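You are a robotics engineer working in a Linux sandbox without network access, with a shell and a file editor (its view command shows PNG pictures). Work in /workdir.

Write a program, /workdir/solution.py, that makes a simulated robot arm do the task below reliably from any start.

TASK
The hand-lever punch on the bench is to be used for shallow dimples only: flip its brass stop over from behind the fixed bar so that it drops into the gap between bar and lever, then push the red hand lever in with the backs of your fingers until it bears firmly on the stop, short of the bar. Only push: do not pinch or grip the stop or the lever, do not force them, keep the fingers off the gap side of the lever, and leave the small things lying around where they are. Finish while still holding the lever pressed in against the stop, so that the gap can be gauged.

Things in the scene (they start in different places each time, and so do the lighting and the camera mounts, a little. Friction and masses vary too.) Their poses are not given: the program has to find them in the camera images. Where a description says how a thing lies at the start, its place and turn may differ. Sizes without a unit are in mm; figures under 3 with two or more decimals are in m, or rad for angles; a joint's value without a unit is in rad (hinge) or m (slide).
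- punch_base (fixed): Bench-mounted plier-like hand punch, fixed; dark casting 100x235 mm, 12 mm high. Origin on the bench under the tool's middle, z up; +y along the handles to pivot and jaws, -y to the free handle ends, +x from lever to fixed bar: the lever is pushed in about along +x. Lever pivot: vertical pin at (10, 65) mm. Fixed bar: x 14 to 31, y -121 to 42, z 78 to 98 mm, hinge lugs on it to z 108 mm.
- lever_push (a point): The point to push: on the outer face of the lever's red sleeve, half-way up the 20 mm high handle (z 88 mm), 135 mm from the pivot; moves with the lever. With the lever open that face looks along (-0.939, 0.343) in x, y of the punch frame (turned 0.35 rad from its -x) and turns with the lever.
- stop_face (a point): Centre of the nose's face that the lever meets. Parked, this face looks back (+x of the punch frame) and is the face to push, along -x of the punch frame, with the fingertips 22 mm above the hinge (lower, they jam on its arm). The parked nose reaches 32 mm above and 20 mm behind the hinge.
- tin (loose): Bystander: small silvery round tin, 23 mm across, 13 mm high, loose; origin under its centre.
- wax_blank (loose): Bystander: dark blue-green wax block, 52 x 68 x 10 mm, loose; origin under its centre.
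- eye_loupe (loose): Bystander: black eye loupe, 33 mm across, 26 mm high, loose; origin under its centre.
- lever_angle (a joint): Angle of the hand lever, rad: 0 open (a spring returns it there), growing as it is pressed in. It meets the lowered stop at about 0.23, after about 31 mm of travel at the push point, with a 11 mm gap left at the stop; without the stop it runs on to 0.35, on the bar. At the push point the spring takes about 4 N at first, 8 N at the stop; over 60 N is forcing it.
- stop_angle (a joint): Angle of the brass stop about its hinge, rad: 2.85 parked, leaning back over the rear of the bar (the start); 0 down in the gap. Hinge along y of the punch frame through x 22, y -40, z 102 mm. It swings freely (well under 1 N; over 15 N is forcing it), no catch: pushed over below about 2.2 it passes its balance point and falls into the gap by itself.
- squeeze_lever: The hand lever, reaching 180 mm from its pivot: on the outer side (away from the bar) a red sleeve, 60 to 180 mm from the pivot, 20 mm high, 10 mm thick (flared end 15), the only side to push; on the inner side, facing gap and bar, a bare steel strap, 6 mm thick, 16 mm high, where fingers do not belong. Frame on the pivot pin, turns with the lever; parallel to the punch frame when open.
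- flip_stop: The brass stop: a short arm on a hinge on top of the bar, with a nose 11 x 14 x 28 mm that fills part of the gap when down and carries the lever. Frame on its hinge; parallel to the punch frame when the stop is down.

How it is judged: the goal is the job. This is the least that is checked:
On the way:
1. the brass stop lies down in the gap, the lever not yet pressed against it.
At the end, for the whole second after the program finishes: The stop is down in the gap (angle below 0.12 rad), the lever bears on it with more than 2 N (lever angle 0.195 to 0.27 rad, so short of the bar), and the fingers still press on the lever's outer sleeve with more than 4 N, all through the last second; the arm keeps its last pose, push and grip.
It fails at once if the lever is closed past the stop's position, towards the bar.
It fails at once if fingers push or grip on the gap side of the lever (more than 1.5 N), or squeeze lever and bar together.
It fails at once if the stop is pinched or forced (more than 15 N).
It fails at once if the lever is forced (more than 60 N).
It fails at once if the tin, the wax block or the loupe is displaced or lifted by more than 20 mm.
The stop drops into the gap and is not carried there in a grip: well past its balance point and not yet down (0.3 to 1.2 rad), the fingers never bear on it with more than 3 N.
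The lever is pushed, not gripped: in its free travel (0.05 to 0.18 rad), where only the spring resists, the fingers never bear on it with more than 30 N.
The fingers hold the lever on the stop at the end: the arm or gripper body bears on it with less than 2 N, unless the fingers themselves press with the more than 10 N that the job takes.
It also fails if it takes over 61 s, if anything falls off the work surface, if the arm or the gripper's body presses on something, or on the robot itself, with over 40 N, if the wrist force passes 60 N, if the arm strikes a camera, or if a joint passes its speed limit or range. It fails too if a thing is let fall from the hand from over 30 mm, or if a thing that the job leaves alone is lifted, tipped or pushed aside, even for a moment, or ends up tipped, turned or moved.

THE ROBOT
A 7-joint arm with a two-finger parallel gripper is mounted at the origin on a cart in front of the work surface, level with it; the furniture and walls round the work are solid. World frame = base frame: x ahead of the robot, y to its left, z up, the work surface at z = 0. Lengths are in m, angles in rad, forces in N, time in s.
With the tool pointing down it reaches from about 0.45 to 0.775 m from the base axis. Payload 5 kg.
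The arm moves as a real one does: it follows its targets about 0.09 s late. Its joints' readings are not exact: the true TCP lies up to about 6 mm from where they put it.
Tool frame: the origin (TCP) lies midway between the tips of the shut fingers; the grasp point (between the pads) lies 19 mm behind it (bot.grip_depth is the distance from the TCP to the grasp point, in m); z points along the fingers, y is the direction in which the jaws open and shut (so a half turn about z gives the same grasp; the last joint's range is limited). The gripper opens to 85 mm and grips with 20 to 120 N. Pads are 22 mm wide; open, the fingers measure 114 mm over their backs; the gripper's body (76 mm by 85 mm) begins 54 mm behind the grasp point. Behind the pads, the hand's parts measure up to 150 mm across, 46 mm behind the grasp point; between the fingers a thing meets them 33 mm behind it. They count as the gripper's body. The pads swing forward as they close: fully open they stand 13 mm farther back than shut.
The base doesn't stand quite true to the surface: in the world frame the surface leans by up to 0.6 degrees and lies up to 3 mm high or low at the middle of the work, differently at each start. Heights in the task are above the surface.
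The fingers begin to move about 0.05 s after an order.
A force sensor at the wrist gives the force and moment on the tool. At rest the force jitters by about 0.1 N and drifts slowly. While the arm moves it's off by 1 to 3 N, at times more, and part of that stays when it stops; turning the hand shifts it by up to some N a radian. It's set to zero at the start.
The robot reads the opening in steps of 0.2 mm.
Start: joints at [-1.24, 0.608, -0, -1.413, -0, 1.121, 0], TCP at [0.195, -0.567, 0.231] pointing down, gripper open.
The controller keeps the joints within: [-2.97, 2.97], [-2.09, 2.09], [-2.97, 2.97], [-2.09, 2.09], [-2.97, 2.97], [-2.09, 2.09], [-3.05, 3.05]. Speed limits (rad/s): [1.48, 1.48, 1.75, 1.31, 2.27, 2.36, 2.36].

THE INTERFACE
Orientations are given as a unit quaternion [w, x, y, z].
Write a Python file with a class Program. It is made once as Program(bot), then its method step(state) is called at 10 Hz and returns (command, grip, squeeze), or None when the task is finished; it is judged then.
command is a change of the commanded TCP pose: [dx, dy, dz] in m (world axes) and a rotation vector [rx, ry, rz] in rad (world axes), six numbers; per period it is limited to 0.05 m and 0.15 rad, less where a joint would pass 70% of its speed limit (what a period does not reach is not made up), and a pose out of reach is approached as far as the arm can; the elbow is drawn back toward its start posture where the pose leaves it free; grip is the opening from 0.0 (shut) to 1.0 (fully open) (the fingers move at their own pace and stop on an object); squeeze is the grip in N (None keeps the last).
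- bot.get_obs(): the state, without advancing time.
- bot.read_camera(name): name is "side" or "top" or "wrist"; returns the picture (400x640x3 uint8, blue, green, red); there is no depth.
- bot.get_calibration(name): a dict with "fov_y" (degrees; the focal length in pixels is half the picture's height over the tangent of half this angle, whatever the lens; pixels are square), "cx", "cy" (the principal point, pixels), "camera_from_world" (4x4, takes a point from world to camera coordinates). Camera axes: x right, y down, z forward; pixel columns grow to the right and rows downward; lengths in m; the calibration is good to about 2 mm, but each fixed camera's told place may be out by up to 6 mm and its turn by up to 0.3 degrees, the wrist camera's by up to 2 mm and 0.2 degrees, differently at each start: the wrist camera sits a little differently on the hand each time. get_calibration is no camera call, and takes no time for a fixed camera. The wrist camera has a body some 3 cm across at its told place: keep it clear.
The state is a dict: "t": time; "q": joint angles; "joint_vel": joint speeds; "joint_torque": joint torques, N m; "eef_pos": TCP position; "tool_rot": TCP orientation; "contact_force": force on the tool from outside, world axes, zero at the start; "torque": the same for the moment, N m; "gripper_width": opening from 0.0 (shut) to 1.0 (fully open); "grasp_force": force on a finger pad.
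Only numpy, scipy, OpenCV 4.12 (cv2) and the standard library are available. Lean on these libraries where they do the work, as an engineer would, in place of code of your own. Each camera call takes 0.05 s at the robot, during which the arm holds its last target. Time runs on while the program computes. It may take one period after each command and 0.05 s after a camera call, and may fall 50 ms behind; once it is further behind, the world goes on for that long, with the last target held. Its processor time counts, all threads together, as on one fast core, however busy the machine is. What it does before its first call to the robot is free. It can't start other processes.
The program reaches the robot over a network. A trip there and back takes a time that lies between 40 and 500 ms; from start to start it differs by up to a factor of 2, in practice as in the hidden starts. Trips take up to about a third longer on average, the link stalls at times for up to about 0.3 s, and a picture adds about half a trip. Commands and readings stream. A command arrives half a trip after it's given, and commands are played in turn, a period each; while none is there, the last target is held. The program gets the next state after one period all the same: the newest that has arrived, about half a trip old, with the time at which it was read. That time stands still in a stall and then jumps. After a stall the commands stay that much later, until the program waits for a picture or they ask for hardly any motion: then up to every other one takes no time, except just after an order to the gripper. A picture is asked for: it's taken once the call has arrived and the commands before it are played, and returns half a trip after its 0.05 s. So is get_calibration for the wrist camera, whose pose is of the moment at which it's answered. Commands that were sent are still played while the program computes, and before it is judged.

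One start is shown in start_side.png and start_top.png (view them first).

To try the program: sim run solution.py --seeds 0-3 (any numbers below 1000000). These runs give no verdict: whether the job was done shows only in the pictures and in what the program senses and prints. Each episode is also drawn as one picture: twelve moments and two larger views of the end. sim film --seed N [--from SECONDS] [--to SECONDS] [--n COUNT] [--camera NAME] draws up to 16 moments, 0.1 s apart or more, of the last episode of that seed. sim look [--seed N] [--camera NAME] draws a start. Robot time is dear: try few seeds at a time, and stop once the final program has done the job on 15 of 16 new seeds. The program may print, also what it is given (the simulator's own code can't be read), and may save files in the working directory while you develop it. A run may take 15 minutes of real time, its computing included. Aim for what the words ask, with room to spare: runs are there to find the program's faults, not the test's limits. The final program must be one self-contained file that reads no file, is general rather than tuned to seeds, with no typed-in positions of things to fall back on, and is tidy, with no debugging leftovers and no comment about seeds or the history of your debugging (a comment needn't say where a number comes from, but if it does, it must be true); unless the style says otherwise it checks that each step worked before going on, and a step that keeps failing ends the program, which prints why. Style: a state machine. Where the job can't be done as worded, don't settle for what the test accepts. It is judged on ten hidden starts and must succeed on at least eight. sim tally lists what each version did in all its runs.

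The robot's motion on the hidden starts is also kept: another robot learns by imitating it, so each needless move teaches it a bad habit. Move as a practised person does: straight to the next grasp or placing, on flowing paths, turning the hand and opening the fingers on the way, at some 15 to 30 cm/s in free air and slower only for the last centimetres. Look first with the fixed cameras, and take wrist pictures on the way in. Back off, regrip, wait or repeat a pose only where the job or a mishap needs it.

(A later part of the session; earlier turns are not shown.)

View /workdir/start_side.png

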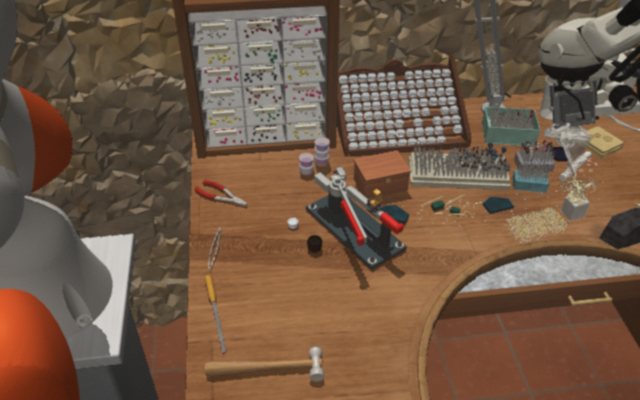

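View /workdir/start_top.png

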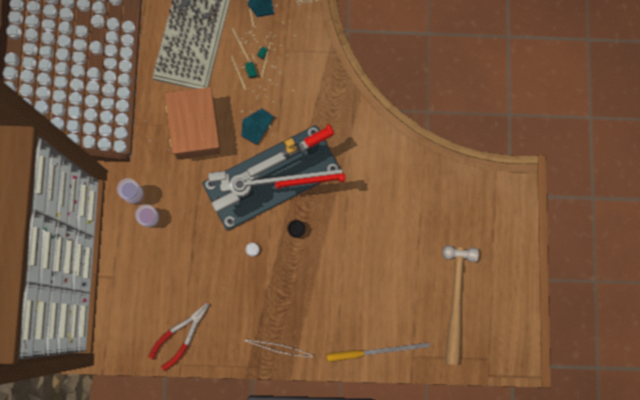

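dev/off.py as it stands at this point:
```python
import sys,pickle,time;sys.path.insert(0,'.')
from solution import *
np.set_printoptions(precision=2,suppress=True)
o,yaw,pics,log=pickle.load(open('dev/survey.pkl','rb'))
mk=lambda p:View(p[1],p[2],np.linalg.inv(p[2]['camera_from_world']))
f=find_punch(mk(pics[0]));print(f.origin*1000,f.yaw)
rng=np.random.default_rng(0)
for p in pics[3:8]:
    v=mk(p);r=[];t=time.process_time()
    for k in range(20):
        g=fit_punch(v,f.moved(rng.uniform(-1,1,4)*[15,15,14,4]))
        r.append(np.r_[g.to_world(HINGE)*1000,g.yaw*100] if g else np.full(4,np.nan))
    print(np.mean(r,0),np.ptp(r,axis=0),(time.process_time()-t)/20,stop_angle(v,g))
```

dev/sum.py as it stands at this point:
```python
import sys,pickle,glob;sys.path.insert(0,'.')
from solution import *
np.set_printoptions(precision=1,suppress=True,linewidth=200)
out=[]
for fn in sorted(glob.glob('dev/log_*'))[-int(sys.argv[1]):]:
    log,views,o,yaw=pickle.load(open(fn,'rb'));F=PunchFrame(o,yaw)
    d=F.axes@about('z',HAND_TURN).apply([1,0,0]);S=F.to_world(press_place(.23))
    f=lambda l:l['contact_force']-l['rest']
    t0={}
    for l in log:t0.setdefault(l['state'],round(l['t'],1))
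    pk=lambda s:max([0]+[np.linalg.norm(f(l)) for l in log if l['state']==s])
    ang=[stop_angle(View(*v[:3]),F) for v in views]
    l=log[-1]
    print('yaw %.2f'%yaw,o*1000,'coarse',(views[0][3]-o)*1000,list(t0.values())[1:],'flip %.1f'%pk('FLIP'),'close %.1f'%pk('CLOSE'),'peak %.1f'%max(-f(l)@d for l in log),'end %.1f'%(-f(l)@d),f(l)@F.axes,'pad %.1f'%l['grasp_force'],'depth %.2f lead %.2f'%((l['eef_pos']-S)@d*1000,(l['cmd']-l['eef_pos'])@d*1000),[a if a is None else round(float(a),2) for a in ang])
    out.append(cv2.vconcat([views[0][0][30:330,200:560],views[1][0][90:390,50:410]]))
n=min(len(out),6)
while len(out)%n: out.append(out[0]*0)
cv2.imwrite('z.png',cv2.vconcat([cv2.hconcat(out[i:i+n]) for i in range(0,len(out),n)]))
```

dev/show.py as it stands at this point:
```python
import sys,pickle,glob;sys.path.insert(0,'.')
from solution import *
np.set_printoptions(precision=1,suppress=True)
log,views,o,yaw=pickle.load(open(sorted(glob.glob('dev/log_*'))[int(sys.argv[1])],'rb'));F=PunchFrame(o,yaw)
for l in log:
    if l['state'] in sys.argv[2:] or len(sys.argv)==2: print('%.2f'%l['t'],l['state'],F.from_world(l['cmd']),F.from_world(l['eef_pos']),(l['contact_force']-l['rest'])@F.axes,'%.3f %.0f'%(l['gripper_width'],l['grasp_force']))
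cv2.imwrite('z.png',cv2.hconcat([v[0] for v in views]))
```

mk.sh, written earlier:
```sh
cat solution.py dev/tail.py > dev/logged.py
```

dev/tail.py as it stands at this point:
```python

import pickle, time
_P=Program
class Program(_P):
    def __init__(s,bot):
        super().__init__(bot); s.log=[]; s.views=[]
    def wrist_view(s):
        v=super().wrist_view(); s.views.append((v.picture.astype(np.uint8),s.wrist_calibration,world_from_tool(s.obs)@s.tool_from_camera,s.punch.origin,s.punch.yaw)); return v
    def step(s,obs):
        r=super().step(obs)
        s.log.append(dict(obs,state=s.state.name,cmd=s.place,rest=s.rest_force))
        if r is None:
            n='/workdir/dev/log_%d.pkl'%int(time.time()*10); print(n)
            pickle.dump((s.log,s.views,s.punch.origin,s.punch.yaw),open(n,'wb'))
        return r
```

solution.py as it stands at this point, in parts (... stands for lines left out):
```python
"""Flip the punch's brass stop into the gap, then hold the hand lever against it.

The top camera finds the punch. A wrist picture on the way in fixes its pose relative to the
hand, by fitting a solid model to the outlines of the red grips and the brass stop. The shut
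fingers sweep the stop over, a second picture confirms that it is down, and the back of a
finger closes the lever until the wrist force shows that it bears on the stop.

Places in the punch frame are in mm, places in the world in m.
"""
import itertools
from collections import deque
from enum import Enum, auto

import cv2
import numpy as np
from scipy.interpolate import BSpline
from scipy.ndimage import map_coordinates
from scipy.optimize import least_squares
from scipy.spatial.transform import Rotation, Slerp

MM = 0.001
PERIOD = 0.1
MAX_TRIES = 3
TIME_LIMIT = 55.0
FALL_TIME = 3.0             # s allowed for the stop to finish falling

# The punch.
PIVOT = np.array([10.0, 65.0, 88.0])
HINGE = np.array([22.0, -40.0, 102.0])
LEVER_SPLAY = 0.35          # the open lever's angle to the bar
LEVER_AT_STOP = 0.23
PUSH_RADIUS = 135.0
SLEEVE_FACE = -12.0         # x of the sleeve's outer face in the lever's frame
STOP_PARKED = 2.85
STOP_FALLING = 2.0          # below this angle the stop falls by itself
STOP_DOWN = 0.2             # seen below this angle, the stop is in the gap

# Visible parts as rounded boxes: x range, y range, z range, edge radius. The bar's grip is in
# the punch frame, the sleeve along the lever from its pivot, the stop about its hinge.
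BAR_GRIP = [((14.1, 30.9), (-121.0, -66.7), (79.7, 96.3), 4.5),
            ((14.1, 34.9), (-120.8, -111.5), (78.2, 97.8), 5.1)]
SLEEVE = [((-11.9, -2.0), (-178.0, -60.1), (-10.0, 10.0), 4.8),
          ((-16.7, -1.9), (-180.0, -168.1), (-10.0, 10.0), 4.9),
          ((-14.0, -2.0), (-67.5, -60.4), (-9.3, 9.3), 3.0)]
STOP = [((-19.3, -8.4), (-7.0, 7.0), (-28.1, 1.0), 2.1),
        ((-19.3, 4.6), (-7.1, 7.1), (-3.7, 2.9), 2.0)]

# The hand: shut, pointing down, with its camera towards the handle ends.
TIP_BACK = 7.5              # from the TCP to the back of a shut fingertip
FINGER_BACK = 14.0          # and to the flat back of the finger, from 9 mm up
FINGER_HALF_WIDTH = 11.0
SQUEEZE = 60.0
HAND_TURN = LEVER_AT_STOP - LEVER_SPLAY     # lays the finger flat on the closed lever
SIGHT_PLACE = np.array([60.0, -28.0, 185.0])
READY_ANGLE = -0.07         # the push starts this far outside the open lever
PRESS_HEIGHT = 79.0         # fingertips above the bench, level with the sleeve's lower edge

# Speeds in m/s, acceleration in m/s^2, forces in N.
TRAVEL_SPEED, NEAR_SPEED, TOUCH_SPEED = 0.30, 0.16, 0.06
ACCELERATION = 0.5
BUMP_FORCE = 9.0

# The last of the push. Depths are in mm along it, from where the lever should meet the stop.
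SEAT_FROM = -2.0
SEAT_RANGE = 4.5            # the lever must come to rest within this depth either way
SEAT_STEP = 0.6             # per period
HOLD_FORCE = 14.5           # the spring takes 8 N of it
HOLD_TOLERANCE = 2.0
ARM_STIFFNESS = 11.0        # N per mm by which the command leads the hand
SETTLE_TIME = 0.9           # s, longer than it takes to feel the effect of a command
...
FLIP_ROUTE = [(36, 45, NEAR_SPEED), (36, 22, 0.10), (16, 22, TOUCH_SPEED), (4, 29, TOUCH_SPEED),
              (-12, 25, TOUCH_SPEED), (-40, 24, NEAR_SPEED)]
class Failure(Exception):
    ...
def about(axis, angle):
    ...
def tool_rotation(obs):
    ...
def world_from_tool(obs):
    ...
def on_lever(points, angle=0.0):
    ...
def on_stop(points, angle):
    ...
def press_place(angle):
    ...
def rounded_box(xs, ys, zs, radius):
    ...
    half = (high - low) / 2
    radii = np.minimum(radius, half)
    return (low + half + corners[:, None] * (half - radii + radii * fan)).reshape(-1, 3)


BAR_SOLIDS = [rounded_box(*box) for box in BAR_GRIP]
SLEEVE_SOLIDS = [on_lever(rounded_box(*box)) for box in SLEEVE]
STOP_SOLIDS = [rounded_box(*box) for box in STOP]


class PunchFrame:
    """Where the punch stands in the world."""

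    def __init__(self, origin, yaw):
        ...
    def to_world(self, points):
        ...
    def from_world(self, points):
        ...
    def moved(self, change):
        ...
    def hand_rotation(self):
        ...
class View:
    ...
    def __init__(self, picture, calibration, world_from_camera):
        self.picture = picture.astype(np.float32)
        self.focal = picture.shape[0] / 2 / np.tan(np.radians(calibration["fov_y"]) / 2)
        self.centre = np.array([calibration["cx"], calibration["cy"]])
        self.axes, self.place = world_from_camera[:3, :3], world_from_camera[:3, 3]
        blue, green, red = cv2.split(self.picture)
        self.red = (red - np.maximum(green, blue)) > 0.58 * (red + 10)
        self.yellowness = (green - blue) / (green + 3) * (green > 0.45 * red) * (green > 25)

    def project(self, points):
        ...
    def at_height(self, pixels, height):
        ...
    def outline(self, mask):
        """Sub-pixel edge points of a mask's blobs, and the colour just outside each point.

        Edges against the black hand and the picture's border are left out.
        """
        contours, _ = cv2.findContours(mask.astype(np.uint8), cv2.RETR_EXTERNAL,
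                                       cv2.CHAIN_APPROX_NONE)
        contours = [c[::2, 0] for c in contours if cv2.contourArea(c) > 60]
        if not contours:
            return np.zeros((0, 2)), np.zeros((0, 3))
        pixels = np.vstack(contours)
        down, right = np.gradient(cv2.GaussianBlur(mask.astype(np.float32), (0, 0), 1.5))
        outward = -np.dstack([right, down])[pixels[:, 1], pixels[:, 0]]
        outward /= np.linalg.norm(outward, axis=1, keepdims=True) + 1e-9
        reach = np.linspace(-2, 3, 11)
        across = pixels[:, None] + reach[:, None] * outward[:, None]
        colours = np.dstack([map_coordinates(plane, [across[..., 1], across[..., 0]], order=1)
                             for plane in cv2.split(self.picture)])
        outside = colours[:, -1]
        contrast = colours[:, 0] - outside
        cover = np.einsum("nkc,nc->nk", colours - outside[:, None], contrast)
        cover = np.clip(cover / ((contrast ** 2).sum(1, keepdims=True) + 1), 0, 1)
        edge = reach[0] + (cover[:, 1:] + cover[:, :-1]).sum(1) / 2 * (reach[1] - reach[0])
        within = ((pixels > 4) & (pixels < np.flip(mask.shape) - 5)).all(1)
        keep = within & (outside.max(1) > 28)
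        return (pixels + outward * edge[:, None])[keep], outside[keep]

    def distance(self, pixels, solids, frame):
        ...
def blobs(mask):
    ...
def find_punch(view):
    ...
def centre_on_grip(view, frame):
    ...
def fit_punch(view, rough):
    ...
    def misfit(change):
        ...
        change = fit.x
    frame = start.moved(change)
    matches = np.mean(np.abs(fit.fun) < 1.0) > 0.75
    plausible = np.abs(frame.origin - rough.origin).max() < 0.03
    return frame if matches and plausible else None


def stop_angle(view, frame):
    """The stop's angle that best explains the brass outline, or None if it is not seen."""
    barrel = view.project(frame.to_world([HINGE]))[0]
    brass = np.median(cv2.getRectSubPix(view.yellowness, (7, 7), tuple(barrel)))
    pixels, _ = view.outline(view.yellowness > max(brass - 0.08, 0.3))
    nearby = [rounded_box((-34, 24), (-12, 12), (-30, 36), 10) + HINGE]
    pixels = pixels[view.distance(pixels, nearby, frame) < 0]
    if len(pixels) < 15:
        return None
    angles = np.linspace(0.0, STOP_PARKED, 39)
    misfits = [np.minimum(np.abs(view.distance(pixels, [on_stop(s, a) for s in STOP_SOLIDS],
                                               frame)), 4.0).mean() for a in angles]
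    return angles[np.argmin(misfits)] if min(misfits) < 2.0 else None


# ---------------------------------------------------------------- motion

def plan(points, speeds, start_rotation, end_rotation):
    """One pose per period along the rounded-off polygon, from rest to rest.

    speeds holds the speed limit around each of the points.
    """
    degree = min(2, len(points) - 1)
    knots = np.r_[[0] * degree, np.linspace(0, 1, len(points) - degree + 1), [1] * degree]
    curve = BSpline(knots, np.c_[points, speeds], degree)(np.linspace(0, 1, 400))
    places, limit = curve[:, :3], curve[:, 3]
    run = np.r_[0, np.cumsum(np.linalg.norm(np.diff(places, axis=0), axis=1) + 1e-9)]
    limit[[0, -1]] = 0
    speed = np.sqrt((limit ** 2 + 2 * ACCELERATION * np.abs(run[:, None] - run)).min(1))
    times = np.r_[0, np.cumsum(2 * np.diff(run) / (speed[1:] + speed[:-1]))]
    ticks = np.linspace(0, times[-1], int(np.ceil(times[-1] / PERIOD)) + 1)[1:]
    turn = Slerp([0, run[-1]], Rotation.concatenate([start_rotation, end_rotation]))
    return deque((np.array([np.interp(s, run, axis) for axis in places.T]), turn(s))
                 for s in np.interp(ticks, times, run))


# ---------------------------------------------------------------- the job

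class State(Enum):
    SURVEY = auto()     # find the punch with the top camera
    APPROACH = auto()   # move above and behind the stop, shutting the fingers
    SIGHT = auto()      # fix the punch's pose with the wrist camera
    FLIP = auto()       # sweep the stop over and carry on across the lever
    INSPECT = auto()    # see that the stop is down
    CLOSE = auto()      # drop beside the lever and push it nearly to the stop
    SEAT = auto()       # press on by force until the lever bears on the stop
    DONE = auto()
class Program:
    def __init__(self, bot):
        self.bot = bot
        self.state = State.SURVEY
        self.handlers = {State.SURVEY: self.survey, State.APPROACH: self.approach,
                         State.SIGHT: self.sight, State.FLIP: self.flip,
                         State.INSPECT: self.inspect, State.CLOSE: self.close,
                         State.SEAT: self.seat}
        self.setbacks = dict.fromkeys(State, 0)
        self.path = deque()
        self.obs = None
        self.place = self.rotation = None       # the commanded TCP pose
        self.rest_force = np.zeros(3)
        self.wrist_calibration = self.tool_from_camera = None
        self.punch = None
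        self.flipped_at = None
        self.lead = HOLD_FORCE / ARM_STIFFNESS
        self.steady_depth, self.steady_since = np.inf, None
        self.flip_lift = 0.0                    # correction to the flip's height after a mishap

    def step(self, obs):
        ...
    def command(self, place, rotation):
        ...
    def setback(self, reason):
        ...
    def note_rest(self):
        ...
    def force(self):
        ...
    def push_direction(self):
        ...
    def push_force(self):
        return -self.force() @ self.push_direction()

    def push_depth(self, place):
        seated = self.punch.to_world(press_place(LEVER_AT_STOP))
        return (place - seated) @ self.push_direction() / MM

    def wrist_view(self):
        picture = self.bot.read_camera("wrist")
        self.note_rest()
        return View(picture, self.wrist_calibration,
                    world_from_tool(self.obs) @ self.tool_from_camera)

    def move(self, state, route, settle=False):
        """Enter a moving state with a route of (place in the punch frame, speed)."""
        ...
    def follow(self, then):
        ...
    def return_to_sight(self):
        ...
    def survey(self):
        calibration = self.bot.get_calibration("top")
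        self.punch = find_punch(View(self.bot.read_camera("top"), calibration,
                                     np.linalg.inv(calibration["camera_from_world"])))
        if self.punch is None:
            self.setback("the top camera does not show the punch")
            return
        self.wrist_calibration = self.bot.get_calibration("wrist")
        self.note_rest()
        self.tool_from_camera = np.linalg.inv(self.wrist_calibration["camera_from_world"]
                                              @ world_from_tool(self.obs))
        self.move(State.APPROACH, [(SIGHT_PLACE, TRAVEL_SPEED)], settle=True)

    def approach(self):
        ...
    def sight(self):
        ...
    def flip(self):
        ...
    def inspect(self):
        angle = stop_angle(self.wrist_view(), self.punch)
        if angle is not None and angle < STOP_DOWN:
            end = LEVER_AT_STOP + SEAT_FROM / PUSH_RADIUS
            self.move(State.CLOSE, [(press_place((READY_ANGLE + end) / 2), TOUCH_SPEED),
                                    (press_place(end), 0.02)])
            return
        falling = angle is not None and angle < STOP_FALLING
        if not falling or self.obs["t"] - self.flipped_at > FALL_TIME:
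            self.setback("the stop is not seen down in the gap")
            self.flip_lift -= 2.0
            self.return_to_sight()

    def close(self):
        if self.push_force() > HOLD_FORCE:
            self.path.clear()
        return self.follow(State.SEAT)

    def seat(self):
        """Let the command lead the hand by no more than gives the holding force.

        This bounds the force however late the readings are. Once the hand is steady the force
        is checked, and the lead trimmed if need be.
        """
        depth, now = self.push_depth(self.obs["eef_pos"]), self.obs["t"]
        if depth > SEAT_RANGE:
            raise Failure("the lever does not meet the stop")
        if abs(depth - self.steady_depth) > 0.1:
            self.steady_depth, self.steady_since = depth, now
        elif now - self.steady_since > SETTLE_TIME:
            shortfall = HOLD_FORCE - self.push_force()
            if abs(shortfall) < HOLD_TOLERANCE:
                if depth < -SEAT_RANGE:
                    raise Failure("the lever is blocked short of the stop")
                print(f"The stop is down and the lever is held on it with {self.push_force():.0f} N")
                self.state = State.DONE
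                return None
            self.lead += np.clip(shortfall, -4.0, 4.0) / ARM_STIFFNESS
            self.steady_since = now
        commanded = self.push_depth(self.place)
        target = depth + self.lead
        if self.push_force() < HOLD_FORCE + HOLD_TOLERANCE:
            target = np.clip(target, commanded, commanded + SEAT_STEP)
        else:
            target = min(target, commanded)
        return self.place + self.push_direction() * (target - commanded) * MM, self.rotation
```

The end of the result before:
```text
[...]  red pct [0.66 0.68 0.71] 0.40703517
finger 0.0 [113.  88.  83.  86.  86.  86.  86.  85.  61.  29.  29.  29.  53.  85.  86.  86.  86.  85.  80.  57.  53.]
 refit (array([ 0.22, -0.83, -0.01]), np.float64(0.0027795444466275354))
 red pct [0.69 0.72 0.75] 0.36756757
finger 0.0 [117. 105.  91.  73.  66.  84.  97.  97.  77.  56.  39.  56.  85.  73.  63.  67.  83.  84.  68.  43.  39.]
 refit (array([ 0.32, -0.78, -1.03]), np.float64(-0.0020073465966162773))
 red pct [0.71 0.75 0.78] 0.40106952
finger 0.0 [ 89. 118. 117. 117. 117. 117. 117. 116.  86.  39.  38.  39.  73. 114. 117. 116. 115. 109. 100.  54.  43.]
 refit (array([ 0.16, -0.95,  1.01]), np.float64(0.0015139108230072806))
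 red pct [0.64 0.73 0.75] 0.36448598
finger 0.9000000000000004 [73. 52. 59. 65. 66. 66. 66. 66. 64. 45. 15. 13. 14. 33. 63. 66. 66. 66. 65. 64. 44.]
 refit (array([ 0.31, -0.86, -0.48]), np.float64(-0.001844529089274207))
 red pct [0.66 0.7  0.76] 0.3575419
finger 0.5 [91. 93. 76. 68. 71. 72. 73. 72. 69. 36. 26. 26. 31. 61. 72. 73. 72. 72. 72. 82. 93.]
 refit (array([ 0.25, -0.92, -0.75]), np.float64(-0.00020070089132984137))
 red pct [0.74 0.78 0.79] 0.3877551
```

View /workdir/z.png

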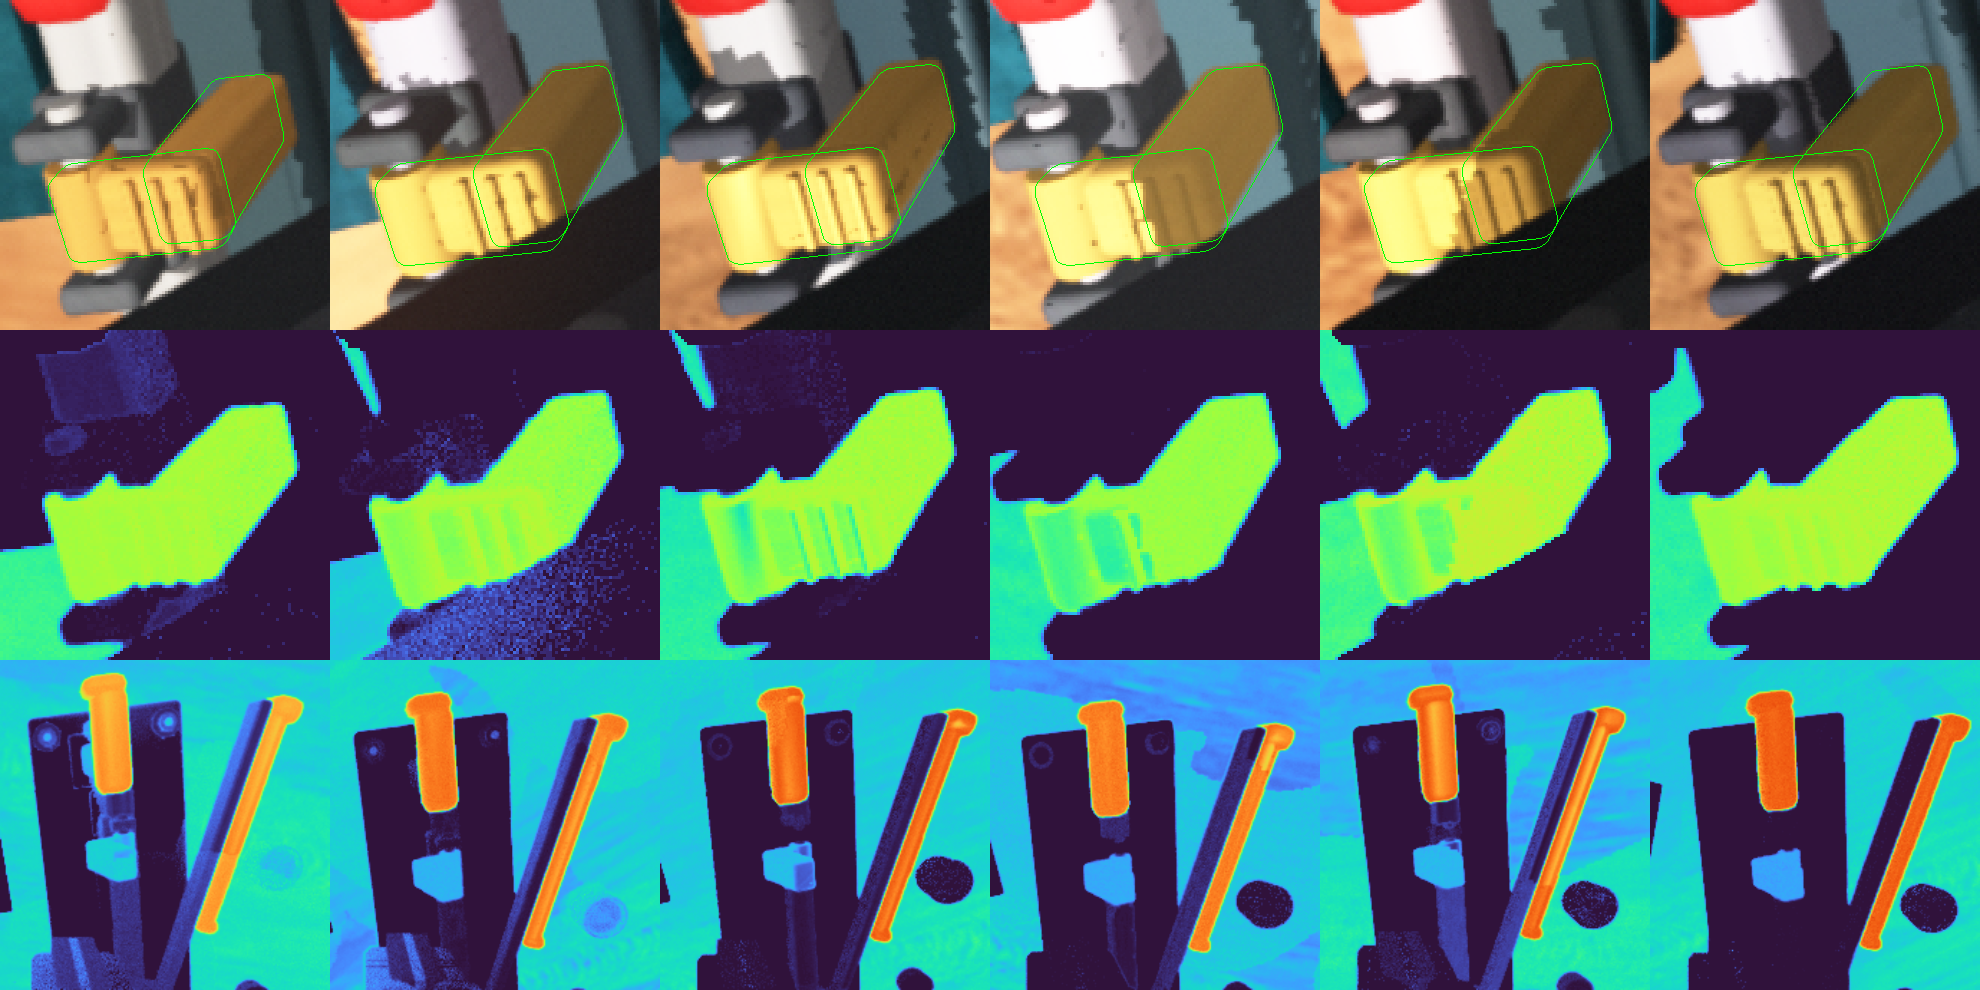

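```bash
cd /workdir; python3 - <<'E'
s=open('solution.py').read()
def rep(a,b):
    global s
    assert s.count(a)==1,a
    s=s.replace(a,b)
def between(a,b,new):
    global s
    i=s.index(a);j=s.index(b,i) if b else len(s)
    s=s[:i]+new+s[j:]
between("def stop_angle(","# ---------------------------------------------------------------- motion",'''def stop_angle(view, frame):
    """The stop's angle at which its nose best covers the brass colour, or None if unseen."""
    angles = np.linspace(0.0, STOP_PARKED, 39)
    scores = []
    for angle in angles:
        hull = cv2.convexHull(view.project(frame.to_world(on_stop(NOSE_SOLID, angle)))
                              .round().astype(np.int32))
        nose = cv2.fillConvexPoly(np.zeros(view.red.shape, np.uint8), hull, 1)
        rim = cv2.dilate(nose, np.ones((9, 9), np.uint8)) - nose
        inside, around = cv2.mean(view.yellowness, nose)[0], cv2.mean(view.yellowness, rim)[0]
        scores.append(inside - around if inside > 0.33 else 0.0)
    return angles[np.argmax(scores)] if max(scores) > 0.1 else None


def finger_offset(view, tool_pose):
    """How far along the tool's y the dark seam between the shut pads is seen, in mm."""
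    offsets = np.linspace(-4.0, 4.0, 81)
    points = np.array([[FINGER_HALF_WIDTH, y, z] for z in range(-16, -6) for y in offsets]) * MM
    pixels = view.project(points @ tool_pose[:3, :3].T + tool_pose[:3, 3])
    shade = map_coordinates(view.picture[..., 1], pixels.T[::-1], order=1)
    shade = gaussian_filter1d(shade.reshape(-1, len(offsets)).mean(0), 7)
    seam = offsets[np.argmin(shade)]
    return seam if abs(seam) < 3.0 else 0.0


''')
rep("import map_coordinates","import gaussian_filter1d, map_coordinates")
between("STOP = [","\n# The hand","NOSE = ((-19.3, -8.4), (-7.0, 7.0), (-28.0, 1.0), 2.1)\n")
rep("STOP_SOLIDS = [rounded_box(*box) for box in STOP]","NOSE_SOLID = rounded_box(*NOSE)")
rep("the stop about its hinge.","the stop's nose about its hinge.")
rep("outlines of the red grips and the brass stop. The shut\nfingers","outlines of the two red grips. The shut fingers\n")
rep("\n sweep the stop over, a second picture confirms that it is down, and the back of a\nfinger closes the lever until","\nsweep the stop over, a second picture confirms that it is down, and the back of a finger closes\nthe lever until")
rep("0.58 * (red + 10)","0.54 * (red + 10)")
rep("outside.max(1) > 28","outside.max(1) > 28")
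rep("FINGER_BACK = 14.0 ","FINGER_BACK = 13.0 ")
rep("PUSH_RADIUS = 135.0\n","PUSH_RADIUS = 132.0         # the finger's middle; it covers the push point at 135\n")
between("SEAT_FROM =","\n# Corners",'''SEAT_RANGE = 4.0            # the lever must come to rest within this depth either way
SEAT_STEP = 0.5             # per period
HOLD_FORCE = 15.0           # the spring takes 8 N of it
HOLD_LEAST, HOLD_MOST = 13.0, 18.0
ARM_STIFFNESS = 12.0        # N per mm by which the command leads the hand
CONFIRM_TIME = 0.5          # s for which the holding force must last
ANSWER_TIME = 1.0           # s within which the effect of a command is felt
''')
rep("self.steady_depth, self.steady_since = np.inf, None","self.adjusted_at = None")
rep("""        self.note_rest()
        return View(picture, self.wrist_calibration,
                    world_from_tool(self.obs) @ self.tool_from_camera)
""",'''        self.note_rest()
        tool_pose = world_from_tool(self.obs)
        view = View(picture, self.wrist_calibration, tool_pose @ self.tool_from_camera)
        view.place = view.place - tool_pose[:3, 1] * finger_offset(view, tool_pose) * MM
        return view
''')
rep("""    def wrist_view(self):
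""",'''    def wrist_view(self):
        """A wrist picture, with the camera's place trimmed by where it shows the fingers."""
''')
rep("""            end = LEVER_AT_STOP + SEAT_FROM / PUSH_RADIUS
            self.move(State.CLOSE, [(press_place((READY_ANGLE + end) / 2), TOUCH_SPEED),
                                    (press_place(end), 0.02)])
""","""            halfway = (READY_ANGLE + LEVER_AT_STOP) / 2
            self.move(State.CLOSE, [(press_place(halfway), TOUCH_SPEED),
                                    (press_place(LEVER_AT_STOP), 0.01)])
""")
rep("push it nearly to the stop","push it up to the stop")
rep("CLOSE = auto()      # drop beside the lever and push it up to the stop","CLOSE = auto()      # push the lever up to the stop")
rep("# sweep the stop over and carry on across the lever","# sweep the stop over, cross the lever and drop beside it")
between("    def close(self)",None,'''    def close(self):
        if self.push_force() > HOLD_FORCE:
            self.path.clear()
        self.adjusted_at = self.obs["t"]
        return self.follow(State.SEAT)

    def seat(self):
        """Press on, with the command leading the hand by no more than gives the holding force.

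        This bounds the force however late the readings are.
        """
        depth, force, now = self.push_depth(self.obs["eef_pos"]), self.push_force(), self.obs["t"]
        if depth > SEAT_RANGE:
            raise Failure("the lever does not meet the stop")
        advance = depth + self.lead - self.push_depth(self.place)
        if force < HOLD_LEAST:
            advance = np.clip(advance, 0.0, SEAT_STEP)
        elif force > HOLD_MOST:
            advance = min(advance, 0.0)
        elif now - self.adjusted_at < CONFIRM_TIME:
            advance = 0.0
        elif depth < -SEAT_RANGE:
            raise Failure("the lever is blocked short of the stop")
        else:
            print(f"The stop is down and the lever is held on it with {force:.0f} N.")
            self.state = State.DONE
            return None
        if abs(advance) > 0.03:
            self.adjusted_at = now
        elif now - self.adjusted_at > ANSWER_TIME:
            self.lead += np.clip(HOLD_FORCE - force, -4.0, 4.0) / ARM_STIFFNESS
            self.adjusted_at = now
        return self.place + self.push_direction() * advance * MM, self.rotation
''')
open('solution.py','w').write(s)
E
sed -i 's/world_from_tool(s.obs)@s.tool_from_camera/np.r_[np.c_[v.axes,v.place],[[0,0,0,1]]]/' dev/tail.py
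cat > dev/ang.py <<'E'
import sys,pickle,glob,time;sys.path.insert(0,'.')
from solution import *
for fn in sorted(glob.glob('dev/log_*')):
    log,views,o,yaw=pickle.load(open(fn,'rb'));F=PunchFrame(o,yaw);t=time.process_time()
    print([stop_angle(View(*v[:3]),F) for v in views],(time.process_time()-t)/len(views),finger_offset(View(*views[0][:3]),world_from_tool([l for l in log if l['state']=='FLIP'][1])))
E
python3 dev/ang.py | sed 's/np.float64//g'; python3 dev/off.py; head -12 solution.py
```

```text
[(2.85), (0.525), (0.15), (0.0), (0.15), (0.0)] 0.016728089999999973 -1.6999999999999997
[(2.85), (0.075)] 0.014944815 -1.6999999999999997
[(2.85), (0.0)] 0.015073644999999969 0.10000000000000053
[(2.85), (0.0), (0.15), (0.0), (0.15), (0.0)] 0.015960190000000003 -0.19999999999999973
[(2.85), (0.0), (0.15), (0.0), (0.15), (0.0)] 0.012457296666666692 0.0
[(2.85), (0.0), (0.15), (0.0), (0.15), (0.0)] 0.01541468999999999 0.9000000000000004
[(2.85), (0.075)] 0.014553790000000011 0.5
[541.44  92.65   0.  ] 0.14792875132014735
[564.99  59.39 108.32  16.  ] [0. 0. 0. 0.] 0.0300921465 2.85
[565.31  59.37 109.23  16.06] [0. 0. 0. 0.] 0.029063278000000005 2.85
[564.87  58.92 107.92  15.77] [0. 0. 0. 0.] 0.031984536499999994 2.775
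[565.34  59.13 108.77  15.92] [0. 0. 0. 0.] 0.028446998999999983 None
[565.33  58.83 108.21  15.55] [0. 0. 0. 0.] 0.03061353094999999 2.85
"""Flip the punch's brass stop into the gap, then hold the hand lever against it.

The top camera finds the punch. A wrist picture on the way in fixes its pose relative to the
hand, by fitting a solid model to the outlines of the two red grips. The shut fingers
sweep the stop over, a second picture confirms that it is down, and the back of a finger closes
the lever until the wrist force shows that it bears on the stop.

Places in the punch frame are in mm, places in the world in m.
"""
import itertools
from collections import deque
from enum import Enum, auto
```

```bash
cd /workdir; sh dev/mk.sh; sim run dev/logged.py --seeds 2,3,5,7 | grep -v -e drawn -e log_; python3 dev/sum.py 4;  python3 dev/show.py -1 CLOSE SEAT DONE; python3 dev/sum.py 4 >/dev/null; ls -t pics | head -4
```

View /workdir/z.png

```text
seed 2: ran (11.32 s)
  peaks (forces smoothed over 0.04 s; joint_speed as a share of its limit): {'wrist_N': 18.77, 'joint_speed': 0.4}
  printed:
    The stop is down and the lever is held on it with 15 N.
seed 3: ran (11.46 s)
  peaks (forces smoothed over 0.04 s; joint_speed as a share of its limit): {'wrist_N': 20.19, 'joint_speed': 0.36}
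  printed:
    The stop is down and the lever is held on it with 15 N.
seed 5: ran (12.03 s)
  peaks (forces smoothed over 0.04 s; joint_speed as a share of its limit): {'wrist_N': 17.83, 'joint_speed': 0.39}
  printed:
    The stop is down and the lever is held on it with 14 N.
seed 7: ran (11.47 s)
  peaks (forces smoothed over 0.04 s; joint_speed as a share of its limit): {'wrist_N': 15.79, 'joint_speed': 0.49}
  printed:
    The stop is down and the lever is held on it with 15 N.
4 run
yaw 0.27 [536.8 -30.3   1.1] coarse [ 0.1 -5.1 -1.1] [3.5, 6.3, 8.0, 9.9] flip 2.5 close 10.2 peak 15.4 end 15.4 [-14.8   6.2  12.5] pad 7.7 depth 0.62 lead 1.11 [2.85, 0.0]
yaw -0.28 [518.1 -15.8   2. ] coarse [ 4.2 -0.8 -2. ] [3.3, 6.0, 7.7, 9.8] flip 1.6 close 9.2 peak 15.2 end 15.2 [-14.4   7.5   9.6] pad 7.5 depth 1.38 lead 1.13 [2.85, 0.0]
yaw -0.02 [503.    5.4   0.8] coarse [-1.6  1.6 -0.8] [3.6, 6.5, 8.3, 10.5] flip 2.1 close 8.8 peak 13.9 end 13.9 [-12.9   8.8   8.3] pad 7.1 depth 0.44 lead 1.19 [2.85, 0.0]
yaw -0.81 [586.8 -37.9   4.7] coarse [ 1.3  0.9 -4.7] [3.3, 6.1, 7.8, 9.9] flip 2.1 close 7.2 peak 14.8 end 14.7 [-14.    7.1   2.1] pad 7.3 depth 0.91 lead 1.15 [2.85, 0.0]
6.06 CLOSE [-68.6 -49.2  79. ] [-69.9 -48.   90.4] [-1.   0.  -1.8] 0.000 0
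6.55 CLOSE [-63.4 -51.5  79. ] [-70.9 -48.2  79. ] [0.1 0.1 0.2] 0.000 0
6.64 CLOSE [-58.2 -53.6  79. ] [-70.9 -48.2  79. ] [0. 0. 0.] 0.000 0
6.75 CLOSE [-53.4 -55.5  79. ] [-70.2 -48.5  79. ] [-0.3 -0.3 -0.2] 0.000 0
6.84 CLOSE [-49.  -57.1  79. ] [-67.9 -49.5  79. ] [-0.3  0.4 -0.4] 0.000 0
6.95 CLOSE [-45.1 -58.5  79. ] [-62.6 -51.7  79. ] [-0.3 -0.4 -0.2] 0.000 0
7.05 CLOSE [-41.7 -59.6  79. ] [-58.1 -53.7  79. ] [-4.8  1.2  0.4] -0.000 2
7.14 CLOSE [-38.8 -60.6  79. ] [-53.9 -55.4  78.9] [-5.   0.8  0.8] -0.000 3
7.22 CLOSE [-36.4 -61.3  79. ] [-50.3 -56.8  78.9] [-5.5  0.6  1.3] -0.000 3
7.35 CLOSE [-34.5 -61.9  79. ] [-45.4 -58.5  78.9] [-5.8  2.   0.5] -0.000 3
7.45 CLOSE [-32.9 -62.4  79. ] [-42.1 -59.6  78.9] [-6.   1.9  0.6] -0.000 3
7.53 CLOSE [-31.6 -62.8  79. ] [-39.7 -60.3  78.9] [-6.4  2.3  0.4] -0.000 3
7.63 CLOSE [-30.6 -63.1  79. ] [-37.3 -61.   78.9] [-6.1  3.9  0.2] -0.000 3
7.75 SEAT [-30.6 -63.1  79. ] [-34.9 -61.6  78.9] [-6.6  5.1 -0.4] -0.000 4
7.83 SEAT [-30.6 -63.1  79. ] [-33.6 -62.   79. ] [-6.7  5.8 -0.6] -0.000 4
7.95 SEAT [-30.6 -63.1  79. ] [-32.1 -62.3  79. ] [-6.9  6.4 -0.7] -0.000 4
8.04 SEAT [-30.1 -63.1  79. ] [-31.3 -62.5  79. ] [-6.1  7.2 -1.1] -0.000 4
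8.14 SEAT [-30.  -63.1  79. ] [-31.2 -62.5  79. ] [-6.4  7.1 -1.1] -0.000 4
8.24 SEAT [-30.  -63.1  79. ] [-31.2 -62.5  79. ] [-6.5  6.8 -1.3] -0.000 4
8.34 SEAT [-29.9 -63.1  79. ] [-31.1 -62.6  79. ] [-6.7  7.1 -1.1] -0.000 4
8.45 SEAT [-29.5 -63.2  79. ] [-30.7 -62.6  79. ] [-6.7  6.9 -0.9] -0.000 4
8.55 SEAT [-29.4 -63.2  79. ] [-30.6 -62.7  79. ] [-6.5  6.8 -0.7] -0.000 4
8.65 SEAT [-29.3 -63.2  79. ] [-30.5 -62.7  79. ] [-6.9  6.5 -0.8] -0.000 4
8.75 SEAT [-29.2 -63.2  79. ] [-30.4 -62.7  79. ] [-7.   6.4 -0.7] -0.000 4
8.85 SEAT [-29.  -63.3  79. ] [-30.2 -62.7  79. ] [-7.1  6.5 -0.7] -0.000 4
8.95 SEAT [-28.8 -63.3  79. ] [-30.  -62.8  78.9] [-7.7  6.3 -0.5] -0.000 4
9.04 SEAT [-28.8 -63.3  79. ] [-30.  -62.8  78.9] [-8.3  6.5 -0. ] -0.000 5
9.14 SEAT [-28.7 -63.3  79. ] [-29.9 -62.8  78.9] [-9.   6.9 -0.1] -0.000 5
9.25 SEAT [-28.6 -63.3  79. ] [-29.8 -62.8  78.9] [-11.1   7.    0.6] -0.000 6
9.35 SEAT [-28.6 -63.3  79. ] [-29.8 -62.8  78.9] [-12.    7.1   1.2] -0.000 6
9.45 SEAT [-28.6 -63.3  79. ] [-29.8 -62.8  78.9] [-12.5   6.9   1. ] -0.000 7
9.54 SEAT [-28.6 -63.3  79. ] [-29.7 -62.8  78.9] [-12.8   7.    1.3] -0.000 7
9.61 SEAT [-28.6 -63.3  79. ] [-29.7 -62.8  78.9] [-13.3   7.4   1.5] -0.000 7
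9.75 SEAT [-28.6 -63.3  79. ] [-29.7 -62.8  78.9] [-14.    7.4   2. ] -0.000 7
9.84 SEAT [-28.6 -63.3  79. ] [-29.7 -62.8  78.9] [-13.8   7.1   1.9] -0.000 7
9.95 DONE [-28.6 -63.3  79. ] [-29.7 -62.8  78.9] [-14.    7.1   2.1] -0.000 7
film_14_7.png
film_14_5.png
film_14_3.png
film_14_2.png
```

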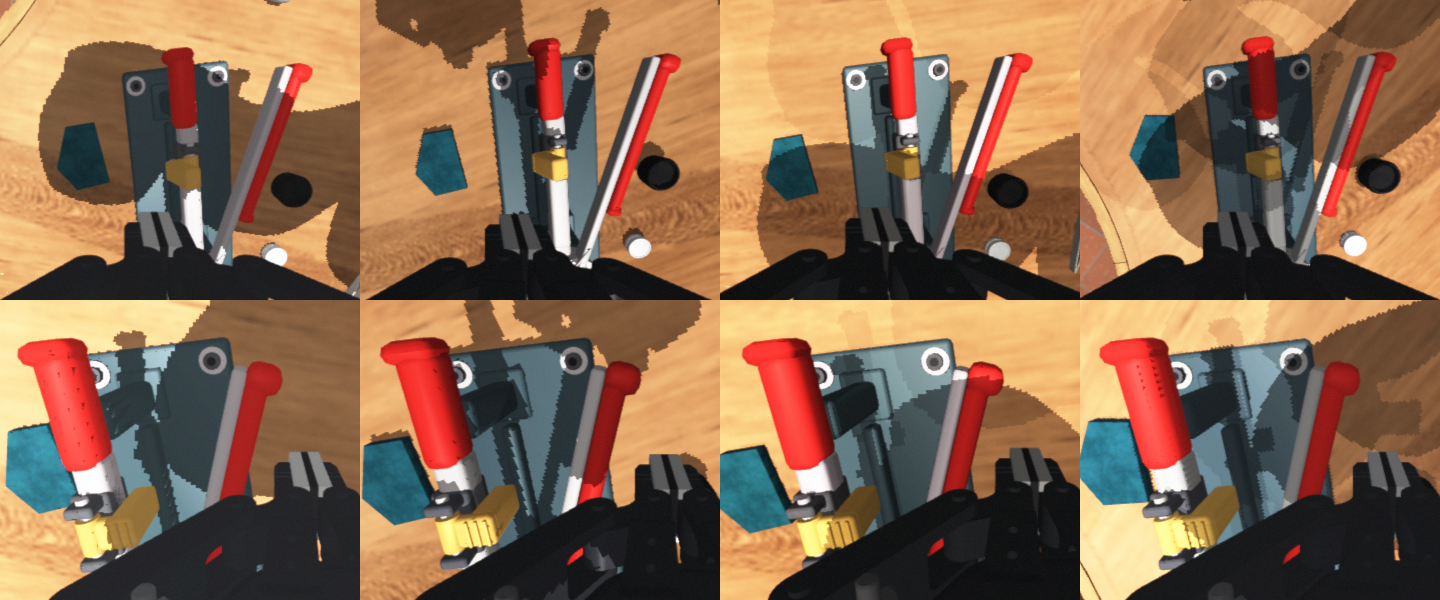

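```bash
cd /workdir; for s in $(seq 200 229); do sim look --seed $s --camera top; done | awk '{print $2}' > dev/looks.txt; python3 - <<'E'
import sys,pickle,glob;sys.path.insert(0,'.')
from solution import *
c=pickle.load(open(glob.glob('dev/probe_*.pkl')[0],'rb'))['top'][1]
ims=[]
for i,f in enumerate(open('dev/looks.txt').read().split()):
    im=cv2.imread(f);F=find_punch(View(im,c,np.linalg.inv(c['camera_from_world'])));print(200+i,F and (F.origin[:2].round(2),round(F.yaw,2)))
    ims.append(im[60:330,150:470])
cv2.imwrite('z.png',cv2.vconcat([cv2.hconcat(ims[i:i+6]) for i in range(0,30,6)]))
E
```

View /workdir/z.png

View /workdir/pics/film_14_7.png

```text
200 (array([0.5 , 0.12]), np.float64(-0.58))
201 (array([0.58, 0.04]), np.float64(0.05))
202 (array([0.52, 0.01]), np.float64(0.47))
203 (array([0.63, 0.08]), np.float64(-0.4))
204 (array([0.6 , 0.02]), np.float64(0.02))
205 (array([ 0.61, -0.02]), np.float64(-0.27))
206 (array([0.58, 0.03]), np.float64(-0.16))
207 (array([0.52, 0.01]), np.float64(0.1))
208 (array([0.65, 0.08]), np.float64(0.45))
209 (array([0.47, 0.07]), np.float64(-0.2))
210 (array([ 0.5, -0. ]), np.float64(0.37))
211 (array([0.62, 0.1 ]), np.float64(0.66))
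212 (array([0.54, 0.04]), np.float64(0.15))
213 (array([0.69, 0.04]), np.float64(-0.02))
214 (array([0.54, 0.01]), np.float64(0.67))
215 (array([ 0.61, -0.02]), np.float64(0.3))
216 (array([0.61, 0.04]), np.float64(0.06))
217 (array([0.6 , 0.08]), np.float64(-0.22))
218 (array([0.61, 0.04]), np.float64(0.14))
219 (array([0.59, 0.01]), np.float64(0.44))
220 (array([ 0.59, -0.02]), np.float64(0.39))
221 (array([0.59, 0.1 ]), np.float64(0.6))
222 (array([0.58, 0.12]), np.float64(0.41))
223 (array([0.58, 0.01]), np.float64(-0.16))
224 (array([ 0.55, -0.02]), np.float64(-0.35))
225 (array([0.56, 0.02]), np.float64(-0.24))
226 (array([0.58, 0.04]), np.float64(0.28))
227 (array([0.55, 0.04]), np.float64(-0.1))
228 (array([0.59, 0.03]), np.float64(0.01))
229 (array([0.55, 0.14]), np.float64(-0.08))
```

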